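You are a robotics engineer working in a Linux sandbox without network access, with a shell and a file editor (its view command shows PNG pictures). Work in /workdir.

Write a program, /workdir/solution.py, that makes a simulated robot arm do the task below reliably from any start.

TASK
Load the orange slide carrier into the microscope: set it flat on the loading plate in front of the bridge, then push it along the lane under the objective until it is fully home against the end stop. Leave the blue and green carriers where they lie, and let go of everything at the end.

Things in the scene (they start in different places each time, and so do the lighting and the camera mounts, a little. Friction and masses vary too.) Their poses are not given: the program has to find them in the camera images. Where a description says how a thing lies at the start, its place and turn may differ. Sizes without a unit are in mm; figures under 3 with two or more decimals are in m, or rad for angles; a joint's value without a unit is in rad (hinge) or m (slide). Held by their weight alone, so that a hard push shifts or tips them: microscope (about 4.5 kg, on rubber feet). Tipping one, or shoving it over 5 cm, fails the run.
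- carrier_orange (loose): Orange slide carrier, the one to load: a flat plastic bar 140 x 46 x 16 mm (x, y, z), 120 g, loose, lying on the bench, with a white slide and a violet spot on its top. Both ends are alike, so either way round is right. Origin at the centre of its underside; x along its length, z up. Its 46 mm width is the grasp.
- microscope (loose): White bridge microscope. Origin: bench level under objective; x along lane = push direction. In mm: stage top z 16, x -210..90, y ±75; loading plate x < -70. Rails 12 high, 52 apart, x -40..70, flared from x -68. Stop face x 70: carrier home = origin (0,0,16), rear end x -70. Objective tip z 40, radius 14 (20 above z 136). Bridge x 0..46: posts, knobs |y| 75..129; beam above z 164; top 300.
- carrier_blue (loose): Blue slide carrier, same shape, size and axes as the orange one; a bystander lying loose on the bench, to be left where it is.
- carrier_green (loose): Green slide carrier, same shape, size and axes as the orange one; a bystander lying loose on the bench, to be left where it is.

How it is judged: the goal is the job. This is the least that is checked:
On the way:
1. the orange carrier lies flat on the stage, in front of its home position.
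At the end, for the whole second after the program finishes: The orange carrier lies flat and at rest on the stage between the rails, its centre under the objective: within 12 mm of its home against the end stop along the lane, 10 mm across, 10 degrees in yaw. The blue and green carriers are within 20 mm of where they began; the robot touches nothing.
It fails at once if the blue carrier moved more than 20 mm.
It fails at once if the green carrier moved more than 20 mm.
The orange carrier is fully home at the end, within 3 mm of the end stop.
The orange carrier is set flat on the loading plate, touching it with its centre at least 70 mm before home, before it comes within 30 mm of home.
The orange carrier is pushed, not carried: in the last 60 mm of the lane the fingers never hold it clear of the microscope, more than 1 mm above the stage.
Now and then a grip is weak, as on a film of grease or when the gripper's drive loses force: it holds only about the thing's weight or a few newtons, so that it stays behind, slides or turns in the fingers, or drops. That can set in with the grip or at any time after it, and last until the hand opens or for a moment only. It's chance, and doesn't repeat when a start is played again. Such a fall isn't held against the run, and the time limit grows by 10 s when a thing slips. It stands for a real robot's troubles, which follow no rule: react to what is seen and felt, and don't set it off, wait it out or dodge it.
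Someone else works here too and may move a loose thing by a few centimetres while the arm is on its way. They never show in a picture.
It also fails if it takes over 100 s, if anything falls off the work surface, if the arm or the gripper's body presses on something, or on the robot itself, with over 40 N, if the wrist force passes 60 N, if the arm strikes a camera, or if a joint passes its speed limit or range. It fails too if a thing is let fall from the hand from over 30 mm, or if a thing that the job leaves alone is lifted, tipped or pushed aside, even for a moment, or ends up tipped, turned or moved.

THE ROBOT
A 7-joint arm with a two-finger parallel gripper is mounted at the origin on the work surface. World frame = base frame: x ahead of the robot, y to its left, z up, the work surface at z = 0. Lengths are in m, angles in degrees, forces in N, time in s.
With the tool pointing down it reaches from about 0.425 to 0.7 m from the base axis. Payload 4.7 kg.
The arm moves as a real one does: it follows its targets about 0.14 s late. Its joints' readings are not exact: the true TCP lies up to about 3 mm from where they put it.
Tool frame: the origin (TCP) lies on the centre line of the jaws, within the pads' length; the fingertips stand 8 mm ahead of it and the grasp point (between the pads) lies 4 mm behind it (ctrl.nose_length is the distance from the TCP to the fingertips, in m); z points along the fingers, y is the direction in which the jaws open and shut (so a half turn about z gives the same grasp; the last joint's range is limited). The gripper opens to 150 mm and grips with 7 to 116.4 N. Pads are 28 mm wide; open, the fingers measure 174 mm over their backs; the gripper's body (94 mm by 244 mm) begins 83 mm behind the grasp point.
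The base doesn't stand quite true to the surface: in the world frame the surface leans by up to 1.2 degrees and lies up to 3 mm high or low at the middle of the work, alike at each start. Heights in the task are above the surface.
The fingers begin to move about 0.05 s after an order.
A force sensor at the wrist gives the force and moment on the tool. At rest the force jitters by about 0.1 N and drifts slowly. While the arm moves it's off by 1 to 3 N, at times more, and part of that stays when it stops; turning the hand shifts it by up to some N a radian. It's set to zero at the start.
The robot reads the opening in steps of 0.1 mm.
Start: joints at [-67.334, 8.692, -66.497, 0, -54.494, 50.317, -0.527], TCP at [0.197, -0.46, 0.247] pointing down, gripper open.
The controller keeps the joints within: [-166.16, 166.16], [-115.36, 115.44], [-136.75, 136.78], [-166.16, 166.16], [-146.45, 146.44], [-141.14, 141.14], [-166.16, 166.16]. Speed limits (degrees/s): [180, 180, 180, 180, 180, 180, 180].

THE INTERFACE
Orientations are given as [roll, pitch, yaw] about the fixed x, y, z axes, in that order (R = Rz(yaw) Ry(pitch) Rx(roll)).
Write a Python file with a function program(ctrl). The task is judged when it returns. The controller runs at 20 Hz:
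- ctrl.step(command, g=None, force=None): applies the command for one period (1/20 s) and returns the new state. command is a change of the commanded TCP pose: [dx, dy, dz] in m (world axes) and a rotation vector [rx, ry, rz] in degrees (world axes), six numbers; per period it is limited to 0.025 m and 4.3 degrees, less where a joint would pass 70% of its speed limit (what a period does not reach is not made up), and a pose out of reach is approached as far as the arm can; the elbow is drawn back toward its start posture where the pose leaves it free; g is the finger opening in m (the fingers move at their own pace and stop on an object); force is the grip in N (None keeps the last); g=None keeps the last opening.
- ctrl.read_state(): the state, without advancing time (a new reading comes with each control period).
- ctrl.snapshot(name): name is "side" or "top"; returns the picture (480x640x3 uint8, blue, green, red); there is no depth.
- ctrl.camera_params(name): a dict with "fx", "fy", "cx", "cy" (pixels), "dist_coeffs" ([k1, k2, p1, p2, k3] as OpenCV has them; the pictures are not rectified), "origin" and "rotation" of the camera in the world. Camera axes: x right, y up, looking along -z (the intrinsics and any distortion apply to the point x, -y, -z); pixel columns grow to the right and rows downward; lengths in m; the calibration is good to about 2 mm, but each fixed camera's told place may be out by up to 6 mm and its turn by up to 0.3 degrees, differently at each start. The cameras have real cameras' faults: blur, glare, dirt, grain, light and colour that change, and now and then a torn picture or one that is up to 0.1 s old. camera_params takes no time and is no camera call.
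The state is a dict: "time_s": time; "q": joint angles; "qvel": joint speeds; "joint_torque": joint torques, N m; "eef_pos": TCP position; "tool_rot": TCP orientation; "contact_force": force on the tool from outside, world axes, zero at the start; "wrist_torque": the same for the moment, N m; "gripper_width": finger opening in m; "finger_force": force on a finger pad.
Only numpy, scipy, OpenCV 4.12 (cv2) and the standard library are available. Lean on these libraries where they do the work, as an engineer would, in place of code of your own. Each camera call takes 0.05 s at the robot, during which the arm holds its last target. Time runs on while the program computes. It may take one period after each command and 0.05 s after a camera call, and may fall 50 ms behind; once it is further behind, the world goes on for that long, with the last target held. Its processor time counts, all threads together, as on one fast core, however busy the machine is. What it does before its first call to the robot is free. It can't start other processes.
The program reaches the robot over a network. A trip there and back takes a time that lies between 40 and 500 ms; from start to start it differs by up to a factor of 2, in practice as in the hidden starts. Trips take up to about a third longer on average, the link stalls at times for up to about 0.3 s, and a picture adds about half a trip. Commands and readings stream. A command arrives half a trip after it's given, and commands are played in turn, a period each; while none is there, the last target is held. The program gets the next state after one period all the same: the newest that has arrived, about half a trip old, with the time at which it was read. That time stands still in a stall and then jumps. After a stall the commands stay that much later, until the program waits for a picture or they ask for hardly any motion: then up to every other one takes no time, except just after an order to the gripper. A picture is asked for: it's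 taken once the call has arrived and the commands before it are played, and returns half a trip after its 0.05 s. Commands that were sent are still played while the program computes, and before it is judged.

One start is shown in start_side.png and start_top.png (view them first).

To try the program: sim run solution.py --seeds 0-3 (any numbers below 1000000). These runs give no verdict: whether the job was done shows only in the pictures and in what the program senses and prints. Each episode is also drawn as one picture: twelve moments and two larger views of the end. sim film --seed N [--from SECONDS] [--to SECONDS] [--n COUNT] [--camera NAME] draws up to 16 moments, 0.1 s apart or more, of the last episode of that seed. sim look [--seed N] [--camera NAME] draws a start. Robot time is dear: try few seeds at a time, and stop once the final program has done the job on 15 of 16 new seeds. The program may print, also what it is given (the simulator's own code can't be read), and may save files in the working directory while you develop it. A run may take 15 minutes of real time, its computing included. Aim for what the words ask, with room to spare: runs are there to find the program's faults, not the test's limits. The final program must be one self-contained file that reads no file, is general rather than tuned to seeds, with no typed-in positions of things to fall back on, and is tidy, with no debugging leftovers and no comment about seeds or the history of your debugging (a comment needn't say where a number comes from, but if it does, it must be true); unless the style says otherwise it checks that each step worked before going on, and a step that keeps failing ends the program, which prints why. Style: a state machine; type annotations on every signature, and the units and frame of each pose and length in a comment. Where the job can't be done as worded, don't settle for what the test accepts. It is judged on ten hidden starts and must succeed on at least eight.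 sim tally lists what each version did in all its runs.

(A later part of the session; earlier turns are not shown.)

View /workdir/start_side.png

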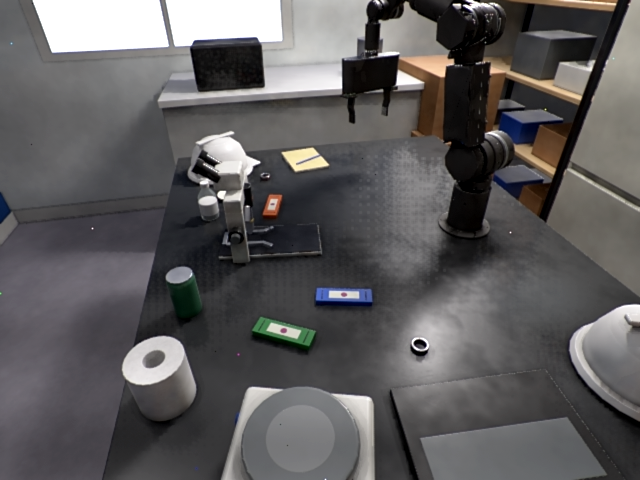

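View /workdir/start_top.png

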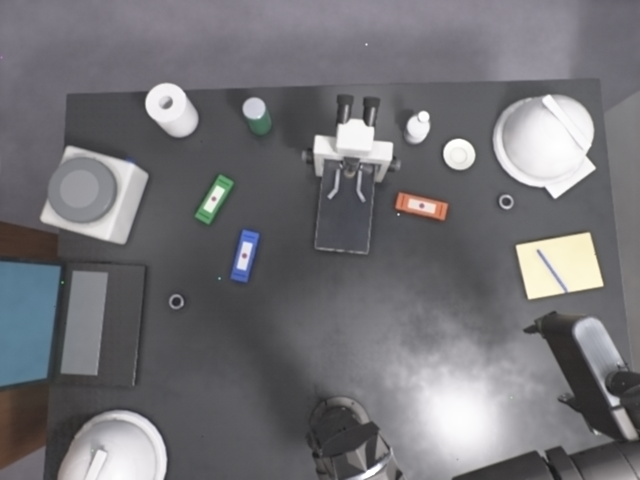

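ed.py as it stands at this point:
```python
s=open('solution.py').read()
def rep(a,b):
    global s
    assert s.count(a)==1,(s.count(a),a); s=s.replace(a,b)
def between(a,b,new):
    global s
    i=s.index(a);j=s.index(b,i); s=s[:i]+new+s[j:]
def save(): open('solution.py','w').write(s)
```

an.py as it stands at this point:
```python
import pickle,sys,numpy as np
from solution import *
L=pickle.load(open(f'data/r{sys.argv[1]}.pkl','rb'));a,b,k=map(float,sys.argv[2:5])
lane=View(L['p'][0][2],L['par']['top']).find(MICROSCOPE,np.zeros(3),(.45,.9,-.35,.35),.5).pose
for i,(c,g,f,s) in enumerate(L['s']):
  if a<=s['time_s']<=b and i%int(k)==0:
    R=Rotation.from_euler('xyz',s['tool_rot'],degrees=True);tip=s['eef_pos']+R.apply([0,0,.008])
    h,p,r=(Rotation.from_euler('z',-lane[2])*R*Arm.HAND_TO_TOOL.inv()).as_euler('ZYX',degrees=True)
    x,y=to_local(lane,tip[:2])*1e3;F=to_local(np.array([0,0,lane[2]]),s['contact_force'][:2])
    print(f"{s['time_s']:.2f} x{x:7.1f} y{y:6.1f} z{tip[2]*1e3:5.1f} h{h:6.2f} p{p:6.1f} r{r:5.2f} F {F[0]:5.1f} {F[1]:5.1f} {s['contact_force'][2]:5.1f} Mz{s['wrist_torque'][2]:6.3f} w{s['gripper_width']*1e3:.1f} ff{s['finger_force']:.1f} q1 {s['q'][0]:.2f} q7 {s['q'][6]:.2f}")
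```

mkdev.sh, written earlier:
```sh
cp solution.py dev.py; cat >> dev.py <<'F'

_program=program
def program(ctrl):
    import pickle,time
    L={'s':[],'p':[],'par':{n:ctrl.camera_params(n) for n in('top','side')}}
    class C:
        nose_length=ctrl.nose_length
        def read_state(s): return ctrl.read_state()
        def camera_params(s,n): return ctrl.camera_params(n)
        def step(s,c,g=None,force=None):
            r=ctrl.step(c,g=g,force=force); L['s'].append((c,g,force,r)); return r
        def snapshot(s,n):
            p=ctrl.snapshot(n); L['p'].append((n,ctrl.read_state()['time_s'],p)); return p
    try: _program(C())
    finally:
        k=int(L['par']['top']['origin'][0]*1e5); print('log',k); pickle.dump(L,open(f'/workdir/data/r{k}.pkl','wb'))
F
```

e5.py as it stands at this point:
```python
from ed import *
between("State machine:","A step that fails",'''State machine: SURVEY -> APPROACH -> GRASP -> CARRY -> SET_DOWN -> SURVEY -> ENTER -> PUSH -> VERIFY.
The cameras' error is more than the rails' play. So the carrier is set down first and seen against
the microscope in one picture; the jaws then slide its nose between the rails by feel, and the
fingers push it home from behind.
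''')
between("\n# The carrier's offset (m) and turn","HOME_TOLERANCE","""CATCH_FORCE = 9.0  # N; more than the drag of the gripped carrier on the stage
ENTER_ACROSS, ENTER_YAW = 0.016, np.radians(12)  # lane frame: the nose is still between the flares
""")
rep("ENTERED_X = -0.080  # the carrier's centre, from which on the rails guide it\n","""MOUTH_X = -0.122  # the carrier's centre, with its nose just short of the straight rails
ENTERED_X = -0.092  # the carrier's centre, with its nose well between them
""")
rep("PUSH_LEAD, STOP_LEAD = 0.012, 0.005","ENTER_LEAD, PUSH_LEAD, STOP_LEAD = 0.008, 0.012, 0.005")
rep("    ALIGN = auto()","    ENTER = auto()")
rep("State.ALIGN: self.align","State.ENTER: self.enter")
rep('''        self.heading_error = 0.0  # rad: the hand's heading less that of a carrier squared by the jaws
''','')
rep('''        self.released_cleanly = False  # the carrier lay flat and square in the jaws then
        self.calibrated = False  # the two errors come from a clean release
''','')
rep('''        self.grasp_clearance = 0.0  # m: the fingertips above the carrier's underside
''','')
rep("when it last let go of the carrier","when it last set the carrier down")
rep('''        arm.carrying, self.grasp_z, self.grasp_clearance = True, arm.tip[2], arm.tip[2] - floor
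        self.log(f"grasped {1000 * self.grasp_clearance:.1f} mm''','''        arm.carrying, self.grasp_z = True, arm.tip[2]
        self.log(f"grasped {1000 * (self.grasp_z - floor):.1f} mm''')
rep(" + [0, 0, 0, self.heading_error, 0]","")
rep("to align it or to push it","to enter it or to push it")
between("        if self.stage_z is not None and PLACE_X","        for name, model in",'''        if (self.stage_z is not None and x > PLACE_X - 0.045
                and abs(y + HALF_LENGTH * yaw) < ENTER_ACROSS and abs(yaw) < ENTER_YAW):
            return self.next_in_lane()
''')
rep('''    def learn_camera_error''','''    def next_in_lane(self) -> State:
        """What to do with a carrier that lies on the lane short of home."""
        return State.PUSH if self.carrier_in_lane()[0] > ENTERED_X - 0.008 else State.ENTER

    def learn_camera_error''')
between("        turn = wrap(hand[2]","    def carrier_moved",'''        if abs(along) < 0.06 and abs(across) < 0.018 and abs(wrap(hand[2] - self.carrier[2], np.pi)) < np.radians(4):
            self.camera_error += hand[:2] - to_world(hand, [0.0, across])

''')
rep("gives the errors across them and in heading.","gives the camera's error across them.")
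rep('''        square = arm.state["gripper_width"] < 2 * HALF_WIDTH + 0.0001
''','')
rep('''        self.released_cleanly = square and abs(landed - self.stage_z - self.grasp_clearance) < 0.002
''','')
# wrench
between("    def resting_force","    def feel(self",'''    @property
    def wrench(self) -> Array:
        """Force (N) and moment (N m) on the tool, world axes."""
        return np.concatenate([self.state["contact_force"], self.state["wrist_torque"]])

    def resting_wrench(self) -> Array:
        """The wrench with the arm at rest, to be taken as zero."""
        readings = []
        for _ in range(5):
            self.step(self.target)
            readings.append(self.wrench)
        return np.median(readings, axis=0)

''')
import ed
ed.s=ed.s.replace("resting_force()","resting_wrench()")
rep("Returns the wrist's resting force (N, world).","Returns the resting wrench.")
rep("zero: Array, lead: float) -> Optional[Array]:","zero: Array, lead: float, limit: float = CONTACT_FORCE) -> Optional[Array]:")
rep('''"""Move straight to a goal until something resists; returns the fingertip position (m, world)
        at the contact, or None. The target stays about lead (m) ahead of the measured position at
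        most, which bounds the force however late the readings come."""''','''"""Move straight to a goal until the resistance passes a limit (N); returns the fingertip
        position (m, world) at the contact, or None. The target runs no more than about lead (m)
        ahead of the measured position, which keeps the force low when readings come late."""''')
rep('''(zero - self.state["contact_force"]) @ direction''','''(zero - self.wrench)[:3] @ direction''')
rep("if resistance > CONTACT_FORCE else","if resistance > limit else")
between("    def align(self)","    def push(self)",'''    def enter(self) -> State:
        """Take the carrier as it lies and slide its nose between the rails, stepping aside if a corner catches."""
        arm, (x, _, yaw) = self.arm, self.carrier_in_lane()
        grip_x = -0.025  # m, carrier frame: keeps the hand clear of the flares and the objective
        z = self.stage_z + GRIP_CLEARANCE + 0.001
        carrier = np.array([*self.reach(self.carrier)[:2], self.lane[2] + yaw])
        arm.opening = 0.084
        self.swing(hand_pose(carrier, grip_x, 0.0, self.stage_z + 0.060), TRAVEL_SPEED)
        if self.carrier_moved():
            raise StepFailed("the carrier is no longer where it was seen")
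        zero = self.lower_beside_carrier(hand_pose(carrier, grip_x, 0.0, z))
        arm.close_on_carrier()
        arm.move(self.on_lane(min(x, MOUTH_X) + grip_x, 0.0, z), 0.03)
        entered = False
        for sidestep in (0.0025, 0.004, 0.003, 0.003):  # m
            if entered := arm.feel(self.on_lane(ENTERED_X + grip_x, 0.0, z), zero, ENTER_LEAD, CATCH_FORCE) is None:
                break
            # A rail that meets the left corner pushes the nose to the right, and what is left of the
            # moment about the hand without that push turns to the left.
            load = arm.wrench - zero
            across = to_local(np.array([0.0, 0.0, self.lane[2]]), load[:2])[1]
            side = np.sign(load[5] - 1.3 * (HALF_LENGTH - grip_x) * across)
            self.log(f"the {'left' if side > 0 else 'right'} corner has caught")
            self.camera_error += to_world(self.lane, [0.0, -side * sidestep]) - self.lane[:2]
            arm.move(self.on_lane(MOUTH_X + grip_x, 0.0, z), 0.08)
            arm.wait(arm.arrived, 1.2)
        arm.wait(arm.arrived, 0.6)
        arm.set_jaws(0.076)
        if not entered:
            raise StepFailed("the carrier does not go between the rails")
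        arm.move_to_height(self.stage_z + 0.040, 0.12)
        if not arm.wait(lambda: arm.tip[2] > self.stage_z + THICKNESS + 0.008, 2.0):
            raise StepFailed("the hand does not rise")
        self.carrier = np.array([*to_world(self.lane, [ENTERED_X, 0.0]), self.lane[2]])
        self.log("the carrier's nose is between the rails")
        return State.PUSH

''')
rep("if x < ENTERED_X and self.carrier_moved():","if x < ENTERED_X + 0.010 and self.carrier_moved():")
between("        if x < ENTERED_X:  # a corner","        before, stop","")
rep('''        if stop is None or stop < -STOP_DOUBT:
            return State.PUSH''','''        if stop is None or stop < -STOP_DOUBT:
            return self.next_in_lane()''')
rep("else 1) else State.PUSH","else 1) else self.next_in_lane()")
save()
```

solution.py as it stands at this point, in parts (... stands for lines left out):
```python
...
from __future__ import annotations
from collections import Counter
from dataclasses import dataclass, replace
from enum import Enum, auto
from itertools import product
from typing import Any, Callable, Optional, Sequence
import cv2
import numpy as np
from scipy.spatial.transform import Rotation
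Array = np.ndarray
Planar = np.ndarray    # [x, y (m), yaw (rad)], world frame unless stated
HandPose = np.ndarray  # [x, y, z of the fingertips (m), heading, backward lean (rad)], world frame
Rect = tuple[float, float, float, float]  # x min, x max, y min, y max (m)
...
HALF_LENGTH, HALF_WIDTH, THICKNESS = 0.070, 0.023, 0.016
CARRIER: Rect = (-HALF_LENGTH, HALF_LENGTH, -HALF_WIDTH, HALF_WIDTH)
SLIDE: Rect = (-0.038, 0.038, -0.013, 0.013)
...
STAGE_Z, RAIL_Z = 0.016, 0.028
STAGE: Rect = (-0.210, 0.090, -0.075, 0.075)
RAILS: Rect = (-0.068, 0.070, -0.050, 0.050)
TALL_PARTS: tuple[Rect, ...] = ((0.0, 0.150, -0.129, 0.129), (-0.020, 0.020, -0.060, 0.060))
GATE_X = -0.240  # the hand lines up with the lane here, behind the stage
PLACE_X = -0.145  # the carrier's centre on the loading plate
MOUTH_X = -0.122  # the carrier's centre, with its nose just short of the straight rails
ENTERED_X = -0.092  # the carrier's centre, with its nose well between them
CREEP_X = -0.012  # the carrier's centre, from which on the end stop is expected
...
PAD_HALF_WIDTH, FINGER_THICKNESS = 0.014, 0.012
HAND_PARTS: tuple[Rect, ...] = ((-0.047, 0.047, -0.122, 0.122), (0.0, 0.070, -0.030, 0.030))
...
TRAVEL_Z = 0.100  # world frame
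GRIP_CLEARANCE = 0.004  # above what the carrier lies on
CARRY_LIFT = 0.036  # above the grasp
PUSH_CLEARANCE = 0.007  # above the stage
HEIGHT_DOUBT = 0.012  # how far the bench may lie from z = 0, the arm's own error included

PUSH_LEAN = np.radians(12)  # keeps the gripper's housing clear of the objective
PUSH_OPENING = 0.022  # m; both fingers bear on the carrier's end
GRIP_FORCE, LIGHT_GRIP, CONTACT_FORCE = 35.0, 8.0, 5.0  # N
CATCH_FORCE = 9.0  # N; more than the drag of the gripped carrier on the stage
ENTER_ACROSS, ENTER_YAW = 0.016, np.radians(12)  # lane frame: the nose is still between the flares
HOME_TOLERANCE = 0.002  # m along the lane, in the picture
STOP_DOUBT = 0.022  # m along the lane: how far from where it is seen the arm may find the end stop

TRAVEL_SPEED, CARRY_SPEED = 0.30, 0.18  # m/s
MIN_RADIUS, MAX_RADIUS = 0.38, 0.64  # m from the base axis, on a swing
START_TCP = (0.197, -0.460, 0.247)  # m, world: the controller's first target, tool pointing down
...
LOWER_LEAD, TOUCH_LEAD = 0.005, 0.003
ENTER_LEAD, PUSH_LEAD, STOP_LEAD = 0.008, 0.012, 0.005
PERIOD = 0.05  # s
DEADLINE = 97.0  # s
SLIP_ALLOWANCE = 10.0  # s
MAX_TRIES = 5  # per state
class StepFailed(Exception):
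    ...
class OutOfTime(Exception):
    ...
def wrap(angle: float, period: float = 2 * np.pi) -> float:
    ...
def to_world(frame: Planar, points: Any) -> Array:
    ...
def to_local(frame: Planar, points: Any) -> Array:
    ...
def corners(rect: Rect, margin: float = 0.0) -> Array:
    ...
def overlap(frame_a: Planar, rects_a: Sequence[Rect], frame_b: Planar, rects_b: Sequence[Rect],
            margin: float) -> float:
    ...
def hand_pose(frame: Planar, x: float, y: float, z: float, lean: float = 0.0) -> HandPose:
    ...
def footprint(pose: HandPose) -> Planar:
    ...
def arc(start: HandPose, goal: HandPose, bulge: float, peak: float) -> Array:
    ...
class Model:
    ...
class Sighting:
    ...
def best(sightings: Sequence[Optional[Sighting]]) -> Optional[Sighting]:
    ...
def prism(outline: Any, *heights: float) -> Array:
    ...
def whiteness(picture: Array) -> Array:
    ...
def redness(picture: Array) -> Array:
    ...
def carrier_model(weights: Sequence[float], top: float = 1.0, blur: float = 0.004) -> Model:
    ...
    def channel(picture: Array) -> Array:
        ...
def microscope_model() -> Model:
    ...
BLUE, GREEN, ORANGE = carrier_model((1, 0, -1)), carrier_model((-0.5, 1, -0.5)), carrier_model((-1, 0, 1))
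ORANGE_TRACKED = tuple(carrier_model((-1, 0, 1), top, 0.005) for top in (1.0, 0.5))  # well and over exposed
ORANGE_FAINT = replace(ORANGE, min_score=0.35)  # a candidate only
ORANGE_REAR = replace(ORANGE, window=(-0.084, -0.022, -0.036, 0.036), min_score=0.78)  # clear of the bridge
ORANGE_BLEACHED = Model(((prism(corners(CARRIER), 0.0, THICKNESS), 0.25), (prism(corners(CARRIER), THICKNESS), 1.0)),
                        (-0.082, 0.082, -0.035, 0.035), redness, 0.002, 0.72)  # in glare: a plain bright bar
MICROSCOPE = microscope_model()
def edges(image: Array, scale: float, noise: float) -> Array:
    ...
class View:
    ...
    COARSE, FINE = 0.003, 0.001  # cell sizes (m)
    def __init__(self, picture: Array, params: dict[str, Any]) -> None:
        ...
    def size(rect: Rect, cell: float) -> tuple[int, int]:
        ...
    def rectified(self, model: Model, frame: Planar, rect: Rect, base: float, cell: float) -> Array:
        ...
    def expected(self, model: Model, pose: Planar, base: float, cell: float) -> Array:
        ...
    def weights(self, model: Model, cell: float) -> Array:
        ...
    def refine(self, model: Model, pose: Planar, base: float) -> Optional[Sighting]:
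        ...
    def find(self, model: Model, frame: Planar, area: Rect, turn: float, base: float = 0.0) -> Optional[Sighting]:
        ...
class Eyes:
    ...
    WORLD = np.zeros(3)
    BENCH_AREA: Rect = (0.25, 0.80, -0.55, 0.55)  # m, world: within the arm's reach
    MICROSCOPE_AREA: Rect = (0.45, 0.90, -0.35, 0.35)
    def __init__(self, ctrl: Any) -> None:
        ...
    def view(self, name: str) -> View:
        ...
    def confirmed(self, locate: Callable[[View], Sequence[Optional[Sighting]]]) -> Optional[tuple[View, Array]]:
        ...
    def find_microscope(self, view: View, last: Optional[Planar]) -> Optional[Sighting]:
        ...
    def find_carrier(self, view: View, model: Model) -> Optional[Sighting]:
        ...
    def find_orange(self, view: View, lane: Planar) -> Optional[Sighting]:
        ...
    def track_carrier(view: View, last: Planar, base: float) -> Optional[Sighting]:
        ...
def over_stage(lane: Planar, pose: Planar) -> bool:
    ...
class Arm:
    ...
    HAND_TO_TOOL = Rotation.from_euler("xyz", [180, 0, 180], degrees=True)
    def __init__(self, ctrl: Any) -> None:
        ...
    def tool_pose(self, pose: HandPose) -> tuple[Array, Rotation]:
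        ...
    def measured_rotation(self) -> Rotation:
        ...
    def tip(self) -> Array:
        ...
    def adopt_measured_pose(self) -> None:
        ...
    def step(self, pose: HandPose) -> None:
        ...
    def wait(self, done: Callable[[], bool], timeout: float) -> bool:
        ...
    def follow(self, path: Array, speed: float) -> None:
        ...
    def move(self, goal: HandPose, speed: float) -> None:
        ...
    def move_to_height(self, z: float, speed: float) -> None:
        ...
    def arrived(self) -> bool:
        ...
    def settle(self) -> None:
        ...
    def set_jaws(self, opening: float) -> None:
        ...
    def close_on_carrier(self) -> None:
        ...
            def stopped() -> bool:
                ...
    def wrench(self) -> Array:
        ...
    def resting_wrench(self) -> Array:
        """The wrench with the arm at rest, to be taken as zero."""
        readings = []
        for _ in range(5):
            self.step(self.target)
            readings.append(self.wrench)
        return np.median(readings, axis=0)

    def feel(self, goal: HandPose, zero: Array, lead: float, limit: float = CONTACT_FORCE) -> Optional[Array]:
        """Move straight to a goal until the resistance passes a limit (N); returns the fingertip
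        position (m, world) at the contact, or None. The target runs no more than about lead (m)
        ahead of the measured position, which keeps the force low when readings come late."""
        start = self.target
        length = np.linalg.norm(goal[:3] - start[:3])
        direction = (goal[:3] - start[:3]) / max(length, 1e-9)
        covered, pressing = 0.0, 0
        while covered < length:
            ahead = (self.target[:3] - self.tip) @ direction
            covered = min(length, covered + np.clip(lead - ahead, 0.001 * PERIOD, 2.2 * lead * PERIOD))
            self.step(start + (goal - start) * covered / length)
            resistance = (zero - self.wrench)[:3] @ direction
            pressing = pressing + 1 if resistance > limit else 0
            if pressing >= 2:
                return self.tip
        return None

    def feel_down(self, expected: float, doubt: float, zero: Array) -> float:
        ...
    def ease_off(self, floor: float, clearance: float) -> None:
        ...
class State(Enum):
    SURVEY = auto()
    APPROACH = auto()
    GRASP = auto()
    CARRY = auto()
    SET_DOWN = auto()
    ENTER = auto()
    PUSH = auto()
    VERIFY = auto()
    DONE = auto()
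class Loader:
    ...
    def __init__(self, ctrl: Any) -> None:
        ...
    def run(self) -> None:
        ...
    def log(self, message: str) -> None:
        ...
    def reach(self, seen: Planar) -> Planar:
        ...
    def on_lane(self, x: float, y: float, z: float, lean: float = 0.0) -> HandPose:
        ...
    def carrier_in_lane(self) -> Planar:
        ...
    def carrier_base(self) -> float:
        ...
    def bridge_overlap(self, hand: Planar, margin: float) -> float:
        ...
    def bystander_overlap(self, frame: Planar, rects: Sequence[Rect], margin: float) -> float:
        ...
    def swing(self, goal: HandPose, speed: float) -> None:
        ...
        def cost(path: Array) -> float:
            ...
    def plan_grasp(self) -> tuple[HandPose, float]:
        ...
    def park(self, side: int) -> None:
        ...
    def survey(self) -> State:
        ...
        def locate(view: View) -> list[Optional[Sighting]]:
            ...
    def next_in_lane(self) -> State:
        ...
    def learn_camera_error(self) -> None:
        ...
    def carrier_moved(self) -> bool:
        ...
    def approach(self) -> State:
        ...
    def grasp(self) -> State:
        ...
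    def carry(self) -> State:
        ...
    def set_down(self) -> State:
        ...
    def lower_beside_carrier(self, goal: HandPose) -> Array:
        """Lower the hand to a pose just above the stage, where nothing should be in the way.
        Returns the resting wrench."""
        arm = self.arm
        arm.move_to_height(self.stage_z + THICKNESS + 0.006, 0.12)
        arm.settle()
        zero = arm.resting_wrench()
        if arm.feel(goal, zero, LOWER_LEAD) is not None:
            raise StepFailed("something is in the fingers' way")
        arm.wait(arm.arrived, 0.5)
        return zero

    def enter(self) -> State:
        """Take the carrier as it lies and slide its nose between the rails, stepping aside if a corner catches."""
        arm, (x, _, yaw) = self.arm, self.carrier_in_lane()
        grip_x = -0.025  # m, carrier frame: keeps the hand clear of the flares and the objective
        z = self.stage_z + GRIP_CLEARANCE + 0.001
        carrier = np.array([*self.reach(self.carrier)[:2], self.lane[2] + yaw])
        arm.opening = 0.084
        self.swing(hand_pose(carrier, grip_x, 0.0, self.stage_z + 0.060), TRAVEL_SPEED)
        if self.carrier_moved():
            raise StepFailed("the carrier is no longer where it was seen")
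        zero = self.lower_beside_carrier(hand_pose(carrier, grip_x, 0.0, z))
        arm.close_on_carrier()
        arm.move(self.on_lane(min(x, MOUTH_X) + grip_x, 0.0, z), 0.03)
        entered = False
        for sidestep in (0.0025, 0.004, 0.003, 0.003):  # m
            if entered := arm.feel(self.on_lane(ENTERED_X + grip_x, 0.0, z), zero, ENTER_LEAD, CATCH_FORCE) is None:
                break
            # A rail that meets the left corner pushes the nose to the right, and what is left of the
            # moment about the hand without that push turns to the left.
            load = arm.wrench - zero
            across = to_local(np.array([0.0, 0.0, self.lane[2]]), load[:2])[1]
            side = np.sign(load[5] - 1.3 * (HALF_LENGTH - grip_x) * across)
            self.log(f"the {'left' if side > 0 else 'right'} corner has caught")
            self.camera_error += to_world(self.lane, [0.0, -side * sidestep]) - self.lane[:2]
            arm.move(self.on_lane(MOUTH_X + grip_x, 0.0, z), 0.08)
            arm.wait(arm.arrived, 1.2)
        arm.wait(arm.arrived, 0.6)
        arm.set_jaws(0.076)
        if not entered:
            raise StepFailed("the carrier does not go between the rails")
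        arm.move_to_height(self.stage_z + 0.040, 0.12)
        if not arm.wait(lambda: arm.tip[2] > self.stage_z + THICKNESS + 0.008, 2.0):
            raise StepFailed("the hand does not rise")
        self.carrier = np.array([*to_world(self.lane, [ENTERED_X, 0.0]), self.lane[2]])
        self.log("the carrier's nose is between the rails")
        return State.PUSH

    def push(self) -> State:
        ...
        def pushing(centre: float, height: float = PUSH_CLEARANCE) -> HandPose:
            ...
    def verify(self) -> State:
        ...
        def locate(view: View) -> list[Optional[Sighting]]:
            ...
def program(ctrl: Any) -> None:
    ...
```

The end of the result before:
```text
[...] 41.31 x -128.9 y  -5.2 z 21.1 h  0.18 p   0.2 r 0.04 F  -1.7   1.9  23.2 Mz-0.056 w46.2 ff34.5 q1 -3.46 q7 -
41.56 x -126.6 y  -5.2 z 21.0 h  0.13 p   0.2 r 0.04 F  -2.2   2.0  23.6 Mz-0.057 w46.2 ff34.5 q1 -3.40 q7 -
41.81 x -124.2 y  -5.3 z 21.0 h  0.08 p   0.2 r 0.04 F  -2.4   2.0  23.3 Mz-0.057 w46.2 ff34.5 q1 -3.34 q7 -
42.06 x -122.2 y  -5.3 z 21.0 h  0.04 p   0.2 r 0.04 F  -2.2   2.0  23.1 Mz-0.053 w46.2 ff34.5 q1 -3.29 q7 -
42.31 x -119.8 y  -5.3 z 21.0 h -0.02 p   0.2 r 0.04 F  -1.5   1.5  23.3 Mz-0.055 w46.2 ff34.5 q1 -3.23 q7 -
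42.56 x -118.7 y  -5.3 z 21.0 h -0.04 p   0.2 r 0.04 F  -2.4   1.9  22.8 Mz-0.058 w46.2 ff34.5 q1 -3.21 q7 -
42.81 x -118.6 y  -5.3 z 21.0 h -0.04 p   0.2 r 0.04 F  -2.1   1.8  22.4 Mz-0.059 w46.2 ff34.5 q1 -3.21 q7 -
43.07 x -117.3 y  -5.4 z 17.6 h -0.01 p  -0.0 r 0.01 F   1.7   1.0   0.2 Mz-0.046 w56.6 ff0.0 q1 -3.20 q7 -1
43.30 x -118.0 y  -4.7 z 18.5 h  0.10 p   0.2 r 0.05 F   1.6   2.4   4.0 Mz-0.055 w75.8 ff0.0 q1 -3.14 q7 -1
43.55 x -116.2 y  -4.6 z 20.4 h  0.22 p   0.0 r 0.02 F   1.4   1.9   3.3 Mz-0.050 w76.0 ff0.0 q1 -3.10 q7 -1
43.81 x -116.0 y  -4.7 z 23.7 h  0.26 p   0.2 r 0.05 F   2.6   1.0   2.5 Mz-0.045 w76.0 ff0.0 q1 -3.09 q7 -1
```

```bash
cd /workdir; cat > e6.py <<'E'
from ed import *
rep('''        zero = self.lower_beside_carrier(hand_pose(carrier, grip_x, 0.0, z))
        arm.close_on_carrier()
        arm.move(self.on_lane(min(x, MOUTH_X) + grip_x, 0.0, z), 0.03)
''','''        zero = self.lower_beside_carrier(hand_pose(carrier, grip_x - run_up, 0.0, z))
        arm.move(hand_pose(carrier, grip_x, 0.0, z), 0.04)
        arm.wait(arm.arrived, 1.2)
        arm.close_on_carrier()
        arm.move(self.on_lane(MOUTH_X + grip_x, 0.0, z), 0.035)
''')
rep("self.swing(hand_pose(carrier, grip_x, 0.0, self.stage_z + 0.060)","self.swing(hand_pose(carrier, grip_x - run_up, 0.0, self.stage_z + 0.060)")
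rep("        z = self.stage_z + GRIP_CLEARANCE + 0.001\n","        run_up = 0.012  # m; the hand dips as it starts forward, so it starts with the jaws still open\n        z = self.stage_z + GRIP_CLEARANCE + 0.002\n")
rep("arm, (x, _, yaw) = self.arm, self.carrier_in_lane()","arm, yaw = self.arm, self.carrier_in_lane()[2]")
rep('''        arm.wait(arm.arrived, 0.5)
        return zero''','''        return zero''')
rep("lead: float, limit: float = CONTACT_FORCE)","lead: float, friction: float = 0.0)")
rep('''"""Move straight to a goal until the resistance passes a limit (N); returns the fingertip
        position (m, world) at the contact, or None. The target runs no more than about lead (m)
        ahead of the measured position, which keeps the force low when readings come late."""''','''"""Move straight to a goal until something resists, beyond the friction of what slides under
        the hand. Returns the fingertip position (m, world) at the contact, or None. The target runs
        no more than about lead (m) ahead of the hand, which keeps the force low when readings are late."""''')
rep('''            resistance = (zero - self.wrench)[:3] @ direction
''','''            force = (self.wrench - zero)[:3]
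            resistance = -force @ direction - friction * max(force[2], 0.0)
''')
rep("if resistance > limit else","if resistance > CONTACT_FORCE else")
rep("ENTER_LEAD, CATCH_FORCE)","ENTER_LEAD, STAGE_FRICTION)")
rep("CATCH_FORCE = 9.0  # N; more than the drag of the gripped carrier on the stage","STAGE_FRICTION = 0.3  # the carrier on the stage")
save()
E
python3 e6.py; sh mkdev.sh
cat > tail_snag.txt <<'E'

_c=Arm.close_on_carrier; _L=[]; _i=Loader.__init__
def _init(self,c): _i(self,c); _L.append(self)
Loader.__init__=_init
def _close(self):
    _c(self); l=_L[0]
    if l.stage_z is not None and not hasattr(l,'inj'): l.inj=1; l.camera_error+=[0,BIAS]; print('   INJECT bias')
Arm.close_on_carrier=_close
E
(cat dev.py tail_snag.txt; echo BIAS=0.005) > f_snag.py; (cat dev.py tail_snag.txt; echo BIAS=-0.007) > f_snag2.py
sim run f_snag.py --seeds 1;  sim run f_snag2.py --seeds 4; python3 an.py 34304 29 46 5 | cut -c1-98; echo; python3 an.py 34048 35 48 5 | cut -c1-98
```

```text
seed 1: ran (64.32 s, 0.72 s of it while the program computed)
  peaks (forces smoothed over 0.04 s; joint_speed as a share of its limit): {'wrist_N': 20.74, 'joint_speed': 0.44}
  printed:
    [  1.2 s] carrier seen at x -101.9 mm, y 310.9 mm, -13.5 deg in the lane frame
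       lane [ 6.728e+02 -4.000e-01  1.020e+01] car [517.2 287.5  -3.3] side [ 7.2 -3.7  0.3] ['blue', 'green']
    [ 15.5 s] grasped 5.2 mm above a surface felt at z -3.9 mm
    [ 26.0 s] set down 5.3 mm above the plate, felt at z 16.9 mm
    [ 29.8 s] carrier seen at x -142.9 mm, y 10.5 mm, 0.5 deg in the lane frame
       lane [ 6.731e+02 -5.000e-01  1.030e+01] car [530.6 -15.6  10.7] side [ 4.3 -9.2  0.5] ['blue', 'green']
       INJECT bias
    [ 39.8 s] the left corner has caught
    [ 47.1 s] the carrier's nose is between the rails
    [ 59.3 s] push ended +5.5 mm from the expected home, in contact
    [ 62.8 s] carrier seen at x -0.8 mm, y 1.9 mm in the lane frame
    [ 62.8 s] done: the orange carrier is home
    log 34048
seed 1 drawn, picture: /workdir/pics/film_27_1.png
1 run
seed 4: ran (55.2 s, 0.91 s of it while the program computed)
  peaks (forces smoothed over 0.04 s; joint_speed as a share of its limit): {'wrist_N': 24.26, 'joint_speed': 0.45}
  printed:
    [  0.9 s] carrier seen at x -292.1 mm, y 186.0 mm, 71.9 deg in the lane frame
       lane [675.6 -32.7  -9.8] car [419.3 200.2  62.1] side [ 1.6 -1.3  0.5] ['blue', 'green']
    [ 13.8 s] grasped 3.7 mm above a surface felt at z -2.7 mm
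    [ 22.0 s] set down 3.6 mm above the plate, felt at z 16.6 mm
    [ 25.1 s] carrier seen at x -151.0 mm, y 4.3 mm, 0.7 deg in the lane frame
       lane [675.9 -32.7  -9.7] car [527.8  -3.   -9.1] side [ 1.7 -4.3  1.8] ['blue', 'green']
       INJECT bias
    [ 34.7 s] the right corner has caught
    [ 40.7 s] the carrier's nose is between the rails
    [ 50.8 s] push ended +3.5 mm from the expected home, in contact
    [ 53.7 s] carrier seen at x -1.3 mm, y 0.0 mm in the lane frame
    [ 53.7 s] done: the orange carrier is home
    log 34304
seed 4 drawn, picture: /workdir/pics/film_28_4.png
1 run
29.09 x -187.9 y   0.5 z 36.2 h  0.97 p  -0.0 r-0.02 F   2.4  -0.6   3.6 Mz-0.012 w84.0 ff0.0 q1 -
29.32 x -187.9 y   0.6 z 33.7 h  0.97 p  -0.0 r-0.02 F   2.0  -1.5   3.4 Mz-0.013 w84.0 ff0.0 q1 -
29.59 x -187.9 y   0.6 z 30.7 h  0.97 p  -0.0 r-0.02 F   2.1  -1.4   3.5 Mz-0.012 w84.0 ff0.0 q1 -
29.83 x -187.9 y   0.6 z 28.2 h  0.97 p  -0.0 r-0.02 F   2.6  -1.1   3.4 Mz-0.010 w84.0 ff0.0 q1 -
30.09 x -187.9 y   0.6 z 25.3 h  0.97 p  -0.0 r-0.02 F   2.4  -1.3   3.7 Mz-0.017 w84.0 ff0.0 q1 -
30.34 x -188.0 y   0.6 z 22.7 h  0.97 p   0.0 r-0.02 F   2.0  -0.5   2.9 Mz-0.013 w84.0 ff0.0 q1 -
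30.57 x -188.3 y   0.5 z 19.2 h  0.97 p   0.3 r-0.06 F   2.5  -1.1   3.6 Mz-0.013 w84.0 ff0.0 q1 -
30.84 x -178.1 y   1.6 z 20.8 h  1.05 p  -0.0 r-0.02 F   1.9  -0.6   4.4 Mz-0.012 w84.0 ff0.0 q1 -
31.09 x -175.5 y   1.1 z 21.8 h  0.99 p  -0.1 r-0.01 F   2.1  -1.0   3.2 Mz-0.014 w84.0 ff0.0 q1 -
31.33 x -175.7 y   0.7 z 22.1 h  0.96 p  -0.0 r-0.02 F   2.3  -1.1   3.5 Mz-0.016 w72.0 ff0.0 q1 -
31.57 x -175.8 y   0.9 z 22.1 h  0.91 p  -0.0 r 0.02 F   2.1  -1.6   3.3 Mz-0.023 w45.7 ff34.9 q1 
31.84 x -175.8 y   0.9 z 22.1 h  0.93 p  -0.0 r 0.02 F   2.4  -1.6   3.0 Mz-0.022 w45.7 ff34.9 q1 
32.09 x -175.8 y   0.9 z 22.1 h  0.94 p  -0.0 r 0.02 F   2.2  -1.1   3.2 Mz-0.024 w45.7 ff34.9 q1 
32.33 x -175.8 y   0.8 z 22.1 h  0.95 p   0.1 r 0.02 F   1.9  -0.7   3.1 Mz-0.002 w45.7 ff34.9 q1 
32.58 x -172.2 y  -0.9 z 22.2 h  0.85 p   0.2 r 0.00 F   1.4  -1.1   3.6 Mz-0.004 w45.7 ff34.9 q1 
32.84 x -164.4 y  -3.6 z 22.2 h  0.68 p   0.1 r 0.01 F   1.1  -0.8   4.1 Mz-0.013 w45.7 ff34.9 q1 
33.08 x -156.8 y  -6.3 z 22.2 h  0.51 p   0.1 r 0.01 F   1.1  -1.3   4.6 Mz-0.010 w45.7 ff34.9 q1 
33.34 x -149.4 y  -8.7 z 22.2 h  0.36 p   0.0 r 0.02 F   1.7  -0.6   5.3 Mz-0.014 w45.7 ff34.9 q1 
33.58 x -146.2 y  -9.8 z 22.2 h  0.29 p   0.0 r 0.02 F   1.2  -0.9   5.2 Mz-0.020 w45.7 ff35.0 q1 
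33.83 x -142.4 y  -9.9 z 22.2 h  0.27 p   0.0 r 0.02 F   1.5  -0.8   5.1 Mz-0.021 w45.7 ff35.0 q1 
34.09 x -139.5 y  -9.4 z 22.2 h  0.47 p   0.2 r 0.01 F  -0.8   0.4   6.8 Mz 0.084 w45.7 ff35.0 q1 
34.33 x -138.0 y  -8.5 z 22.1 h  0.56 p   0.2 r 0.01 F  -0.9  -0.4   6.9 Mz 0.065 w45.7 ff35.0 q1 
34.59 x -136.1 y  -8.2 z 22.1 h  0.56 p   0.3 r-0.01 F  -2.5  -0.5   9.0 Mz-0.017 w45.7 ff35.0 q1 
34.84 x -135.8 y  -7.9 z 22.1 h  0.34 p   0.7 r-0.05 F  -7.7  -0.6  12.6 Mz-0.029 w45.7 ff35.0 q1 
35.09 x -135.6 y  -7.2 z 22.0 h -0.03 p   0.9 r-0.08 F  -9.1  -0.9  14.9 Mz-0.205 w45.7 ff35.0 q1 
35.34 x -136.2 y  -7.0 z 22.5 h -0.10 p  -0.1 r 0.04 F   2.7  -0.9   1.3 Mz-0.007 w45.7 ff34.9 q1 
35.59 x -143.7 y  -9.9 z 22.3 h  0.05 p  -0.0 r 0.01 F   2.8  -2.4   2.2 Mz-0.023 w45.7 ff34.9 q1 
35.84 x -145.3 y  -8.1 z 22.2 h  0.22 p  -0.0 r 0.02 F   2.1  -0.9   2.5 Mz-0.022 w45.7 ff34.9 q1 
36.08 x -145.6 y  -7.5 z 22.2 h  0.28 p  -0.0 r 0.02 F   2.3  -1.0   2.5 Mz-0.015 w45.7 ff34.9 q1 
36.33 x -143.9 y  -7.2 z 22.1 h -0.02 p   0.0 r 0.02 F   1.2  -0.7   6.5 Mz-0.023 w45.7 ff35.0 q1 
36.59 x -141.5 y  -7.0 z 22.1 h -0.07 p   0.1 r 0.00 F   1.0  -1.3   6.7 Mz-0.031 w45.7 ff35.0 q1 
36.84 x -139.0 y  -6.6 z 22.1 h -0.02 p   0.1 r 0.00 F   1.1  -0.9   6.6 Mz-0.029 w45.7 ff35.0 q1 
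37.07 x -137.3 y  -6.4 z 22.1 h  0.01 p   0.1 r 0.00 F   1.4  -0.8   6.0 Mz-0.029 w45.7 ff35.0 q1 
37.27 x -135.1 y  -6.1 z 22.1 h  0.03 p   0.1 r 0.00 F   0.7  -1.0   6.6 Mz-0.034 w45.7 ff35.0 q1 
37.59 x -132.9 y  -5.8 z 22.1 h  0.06 p   0.1 r 0.00 F   1.1  -0.7   6.2 Mz-0.037 w45.7 ff35.0 q1 
37.82 x -131.6 y  -5.6 z 22.1 h  0.08 p   0.1 r 0.00 F   1.5  -1.1   6.1 Mz-0.036 w45.7 ff35.0 q1 
38.09 x -128.9 y  -5.3 z 22.1 h  0.12 p   0.1 r 0.00 F   1.1  -1.4   6.9 Mz-0.033 w45.7 ff35.0 q1 
38.34 x -127.0 y  -5.0 z 22.1 h  0.15 p   0.2 r 0.00 F   1.3  -1.1   6.6 Mz-0.033 w45.7 ff35.0 q1 
38.58 x -124.6 y  -5.1 z 22.1 h  0.14 p   0.1 r 0.00 F   1.2  -1.1   6.4 Mz-0.023 w45.7 ff35.0 q1 
38.83 x -122.4 y  -5.1 z 22.1 h  0.13 p   0.1 r 0.00 F   0.8  -1.0   6.0 Mz-0.023 w45.7 ff35.0 q1 
39.08 x -120.3 y  -5.1 z 22.0 h  0.13 p   0.2 r 0.00 F   1.4  -1.1   6.5 Mz-0.030 w45.7 ff35.0 q1 
39.34 x -119.6 y  -5.1 z 22.0 h  0.13 p   0.1 r 0.00 F   1.4  -0.7   6.2 Mz-0.027 w45.7 ff35.0 q1 
39.58 x -119.6 y  -5.1 z 22.0 h  0.13 p   0.1 r 0.00 F   1.3  -0.7   6.1 Mz-0.029 w45.7 ff35.0 q1 
39.83 x -119.6 y  -5.3 z 21.4 h  0.25 p   0.2 r 0.00 F   1.3  -0.7   3.1 Mz-0.014 w66.1 ff0.0 q1 -
40.08 x -116.6 y  -6.8 z 22.0 h  0.25 p   0.0 r 0.02 F   1.9  -0.7   3.5 Mz-0.010 w75.9 ff0.0 q1 -
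40.34 x -116.0 y  -7.4 z 22.8 h  0.25 p   0.1 r 0.02 F   2.0  -1.2   3.2 Mz-0.016 w76.0 ff0.0 q1 -
40.59 x -115.2 y  -7.4 z 32.1 h  0.27 p   0.1 r 0.02 F   2.2  -0.1   2.1 Mz-0.012 w76.0 ff0.0 q1 -
40.84 x -114.7 y  -7.3 z 54.3 h  0.28 p  -0.1 r 0.04 F   2.2  -1.0   4.1 Mz-0.020 w76.0 ff0.0 q1 -
41.09 x -113.7 y  -7.7 z 59.2 h  0.23 p  -1.4 r 0.12 F   4.8   0.3   1.8 Mz-0.002 w60.8 ff0.0 q1 -
41.77 x -196.9 y  -9.5 z 58.4 h  0.09 p -12.1 r-0.04 F   1.6  -1.1   4.0 Mz-0.015 w22.0 ff0.0 q1 0
42.05 x -198.8 y  -9.6 z 51.4 h  0.09 p -12.1 r-0.06 F   1.7  -0.9   4.3 Mz-0.015 w22.0 ff0.0 q1 0
42.29 x -199.1 y  -8.0 z 39.6 h  0.24 p -12.0 r-0.04 F   2.1  -1.1   3.4 Mz-0.016 w22.0 ff0.0 q1 0
42.54 x -198.4 y  -7.4 z 38.5 h  0.30 p -12.1 r-0.03 F   2.5  -0.7   3.6 Mz-0.016 w22.0 ff0.0 q1 0
42.80 x -197.9 y  -7.3 z 38.4 h  0.30 p -12.1 r-0.01 F   2.6  -1.2   3.8 Mz-0.024 w22.0 ff0.0 q1 0
43.05 x -198.1 y  -7.3 z 37.0 h  0.31 p -12.1 r-0.01 F   2.3  -0.6   3.5 Mz-0.020 w22.0 ff0.0 q1 0
43.28 x -199.0 y  -7.4 z 34.2 h  0.29 p -12.0 r-0.03 F   2.2  -1.3   3.0 Mz-0.020 w22.0 ff0.0 q1 0
43.54 x -199.9 y  -8.0 z 31.2 h  0.31 p -11.8 r-0.11 F   2.6  -1.6   3.6 Mz-0.024 w22.0 ff0.0 q1 0
43.80 x -199.1 y  -7.7 z 28.6 h  0.31 p -11.9 r-0.08 F   2.6  -1.0   3.2 Mz-0.014 w22.0 ff0.0 q1 0
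44.02 x -198.9 y  -7.6 z 26.2 h  0.31 p -12.0 r-0.06 F   2.2  -1.0   3.6 Mz-0.021 w22.0 ff0.0 q1 0
44.30 x -198.7 y  -7.5 z 23.3 h  0.31 p -12.0 r-0.06 F   1.7  -0.8   3.5 Mz-0.017 w22.0 ff0.0 q1 0
44.55 x -196.9 y  -7.2 z 19.1 h  0.42 p -11.7 r-0.12 F   1.6  -1.0   3.0 Mz-0.019 w22.0 ff0.0 q1 0
44.79 x -188.1 y  -7.5 z 22.2 h  0.38 p -12.0 r-0.11 F   2.3  -1.1   3.0 Mz-0.019 w22.0 ff0.0 q1 0
45.05 x -183.6 y  -8.1 z 23.0 h  0.34 p -12.0 r-0.13 F   1.4  -0.8   3.9 Mz-0.018 w22.0 ff0.0 q1 0
45.29 x -177.2 y  -8.4 z 23.1 h  0.35 p -12.0 r-0.17 F   2.3  -0.8   3.8 Mz-0.023 w22.0 ff0.0 q1 0
45.55 x -170.8 y  -7.9 z 23.0 h  0.30 p -12.0 r-0.09 F   1.6  -1.3   3.7 Mz-0.032 w22.0 ff0.2 q1 -
45.79 x -164.3 y  -7.7 z 23.1 h  0.30 p -12.0 r-0.06 F   1.6  -1.3   3.5 Mz-0.021 w22.0 ff0.2 q1 -

35.22 x -179.6 y   0.6 z 26.0 h  0.72 p   0.0 r-0.00 F   1.3   1.6   3.7 Mz-0.050 w84.0 ff0.0 q1 -
35.46 x -179.6 y   0.6 z 23.6 h  0.72 p   0.0 r-0.00 F   1.7   1.8   4.0 Mz-0.043 w84.0 ff0.0 q1 -
35.72 x -179.9 y   1.0 z 19.7 h  0.68 p   0.2 r 0.06 F   1.4   1.7   4.5 Mz-0.043 w84.0 ff0.0 q1 -
35.97 x -170.9 y   0.9 z 20.7 h  0.71 p   0.1 r 0.02 F   1.4   1.9   4.3 Mz-0.049 w84.0 ff0.0 q1 -
36.22 x -167.7 y   0.6 z 21.9 h  0.72 p  -0.0 r-0.01 F   1.3   1.9   3.2 Mz-0.043 w84.0 ff0.0 q1 -
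36.47 x -167.6 y   0.6 z 22.3 h  0.72 p  -0.0 r-0.01 F   1.1   1.7   3.5 Mz-0.045 w84.0 ff0.0 q1 -
36.72 x -167.6 y   0.6 z 22.4 h  0.72 p  -0.0 r-0.00 F   1.2   1.6   3.1 Mz-0.047 w53.0 ff0.0 q1 -
36.97 x -167.6 y   0.6 z 22.4 h  0.69 p  -0.0 r-0.00 F   1.7   1.9   3.5 Mz-0.036 w45.7 ff34.9 q1 
37.22 x -167.6 y   0.6 z 22.4 h  0.69 p  -0.0 r-0.00 F   1.5   1.6   3.1 Mz-0.047 w45.7 ff34.9 q1 
37.47 x -167.6 y   0.6 z 22.4 h  0.69 p  -0.0 r-0.00 F   1.1   1.7   3.4 Mz-0.044 w45.7 ff34.9 q1 
37.72 x -167.6 y   0.6 z 22.4 h  0.69 p   0.2 r 0.04 F   1.4   2.1   3.3 Mz-0.046 w45.7 ff34.9 q1 
37.97 x -161.7 y  -0.9 z 22.4 h  0.59 p   0.1 r 0.02 F   1.1   1.9   3.5 Mz-0.047 w45.7 ff34.9 q1 
38.22 x -153.8 y  -2.8 z 22.3 h  0.42 p   0.0 r 0.01 F   1.6   1.6   3.0 Mz-0.043 w45.7 ff34.9 q1 
38.46 x -147.7 y  -4.4 z 22.3 h  0.29 p   0.0 r 0.00 F   1.6   2.3   3.4 Mz-0.044 w45.7 ff34.9 q1 
38.72 x -146.0 y  -4.8 z 22.3 h  0.25 p   0.0 r 0.00 F   1.2   1.9   3.4 Mz-0.047 w45.7 ff34.9 q1 
38.96 x -142.4 y  -4.6 z 22.3 h  0.28 p   0.0 r 0.00 F   1.6   1.8   2.6 Mz-0.048 w45.7 ff34.9 q1 
39.22 x -139.1 y  -4.9 z 22.2 h -0.21 p   0.1 r 0.00 F  -0.5   0.9   4.1 Mz-0.160 w45.7 ff34.9 q1 
39.45 x -135.5 y  -6.7 z 22.4 h  0.12 p   0.0 r-0.22 F   1.2   0.6   3.3 Mz-0.149 w45.7 ff34.9 q1 
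39.73 x -135.3 y  -7.1 z 22.2 h  0.32 p   0.5 r-0.29 F  -5.0   1.2   7.9 Mz-0.042 w45.7 ff34.9 q1 
39.97 x -135.1 y  -7.5 z 22.2 h  0.57 p   0.8 r-0.29 F  -8.9   0.0  10.8 Mz-0.044 w45.7 ff34.9 q1 
40.22 x -134.8 y  -7.7 z 22.1 h  0.33 p   1.0 r-0.27 F -10.6  -0.6  11.9 Mz-0.089 w45.7 ff35.0 q1 
40.46 x -135.1 y  -8.1 z 22.7 h  0.49 p   0.3 r-0.39 F  -0.5   0.1   1.9 Mz-0.113 w45.7 ff35.0 q1 
40.71 x -139.9 y  -5.9 z 23.0 h  0.37 p  -0.5 r 0.01 F   1.1   0.1   1.5 Mz-0.156 w45.7 ff35.0 q1 
40.96 x -145.2 y  -5.1 z 22.5 h  0.33 p  -0.0 r 0.23 F   1.7   1.8   2.6 Mz-0.051 w45.7 ff35.0 q1 
41.22 x -145.6 y  -5.7 z 22.5 h  0.28 p  -0.0 r 0.19 F   2.2   1.5   2.6 Mz-0.051 w45.7 ff35.0 q1 
41.45 x -145.8 y  -6.8 z 22.4 h  0.27 p   0.0 r 0.06 F   1.5   1.8   3.5 Mz-0.054 w45.7 ff35.0 q1 
41.71 x -145.8 y  -7.1 z 22.4 h  0.26 p  -0.0 r 0.02 F   1.7   2.1   3.1 Mz-0.051 w45.7 ff35.0 q1 
41.97 x -145.1 y  -7.4 z 22.3 h  0.09 p   0.0 r 0.00 F   1.1   1.8   6.9 Mz-0.098 w45.7 ff35.0 q1 
42.22 x -142.3 y  -8.2 z 22.3 h  0.00 p   0.1 r 0.02 F   0.7   2.0   7.0 Mz-0.059 w45.7 ff35.0 q1 
42.43 x -141.7 y  -8.4 z 22.2 h -0.02 p   0.2 r 0.03 F   0.5   1.9   7.1 Mz-0.058 w45.7 ff35.0 q1 
42.72 x -138.9 y  -9.0 z 22.3 h -0.08 p   0.1 r 0.02 F   0.9   1.6   7.1 Mz-0.056 w45.7 ff35.0 q1 
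42.96 x -137.9 y  -8.9 z 22.2 h -0.07 p   0.1 r 0.02 F   0.4   1.4   6.5 Mz-0.056 w45.7 ff35.0 q1 
43.20 x -135.8 y  -8.9 z 22.2 h -0.07 p   0.1 r 0.02 F   0.8   2.1   6.5 Mz-0.065 w45.7 ff35.0 q1 
43.46 x -134.1 y  -8.9 z 22.2 h -0.07 p   0.1 r 0.02 F   0.4   1.9   6.7 Mz-0.063 w45.7 ff35.0 q1 
43.69 x -132.7 y  -8.9 z 22.2 h -0.07 p   0.2 r 0.03 F   0.4   1.2   6.4 Mz-0.059 w45.7 ff35.0 q1 
43.96 x -130.5 y  -8.9 z 22.2 h -0.07 p   0.1 r 0.02 F   0.7   1.7   7.0 Mz-0.060 w45.7 ff35.0 q1 
44.20 x -129.3 y  -8.9 z 22.2 h -0.07 p   0.2 r 0.03 F   1.0   1.5   6.7 Mz-0.060 w45.7 ff35.0 q1 
44.46 x -127.2 y  -8.9 z 22.2 h -0.07 p   0.2 r 0.03 F   0.7   1.7   6.5 Mz-0.061 w45.7 ff35.0 q1 
44.71 x -125.8 y  -8.9 z 22.2 h -0.07 p   0.2 r 0.03 F   0.6   1.6   5.7 Mz-0.059 w45.7 ff35.0 q1 
44.97 x -123.9 y  -9.0 z 22.1 h -0.07 p   0.2 r 0.03 F   0.8   1.3   5.9 Mz-0.057 w45.7 ff35.0 q1 
45.20 x -122.3 y  -9.0 z 22.1 h -0.07 p   0.2 r 0.03 F   0.6   1.9   6.6 Mz-0.057 w45.7 ff35.0 q1 
45.47 x -120.5 y  -9.0 z 22.1 h -0.07 p   0.2 r 0.03 F   1.0   1.8   6.6 Mz-0.066 w45.7 ff35.0 q1 
45.70 x -120.0 y  -9.0 z 22.1 h -0.07 p   0.2 r 0.03 F   0.6   1.4   6.5 Mz-0.058 w45.7 ff35.0 q1 
45.97 x -119.9 y  -9.0 z 22.1 h -0.07 p   0.2 r 0.03 F   0.9   1.7   6.4 Mz-0.057 w45.7 ff35.0 q1 
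46.20 x -120.0 y  -8.8 z 21.6 h -0.06 p   0.2 r 0.04 F   0.5   1.6   3.7 Mz-0.044 w61.0 ff0.0 q1 -
46.47 x -116.8 y  -7.7 z 22.2 h  0.13 p   0.0 r-0.00 F   1.6   2.3   4.3 Mz-0.044 w75.9 ff0.0 q1 -
46.72 x -116.1 y  -7.3 z 22.3 h  0.24 p   0.0 r-0.01 F   1.4   1.4   3.4 Mz-0.046 w76.0 ff0.0 q1 -
46.97 x -115.2 y  -7.4 z 27.8 h  0.26 p   0.1 r 0.01 F   0.6   1.8   2.5 Mz-0.046 w76.0 ff0.0 q1 -
47.21 x -114.4 y  -7.6 z 52.2 h  0.27 p  -0.1 r-0.04 F   1.1   1.8   5.1 Mz-0.051 w76.0 ff0.0 q1 -
47.46 x -116.0 y  -7.2 z 55.7 h  0.27 p   0.0 r 0.00 F   1.6   1.4   4.1 Mz-0.043 w76.0 ff0.0 q1 -
```

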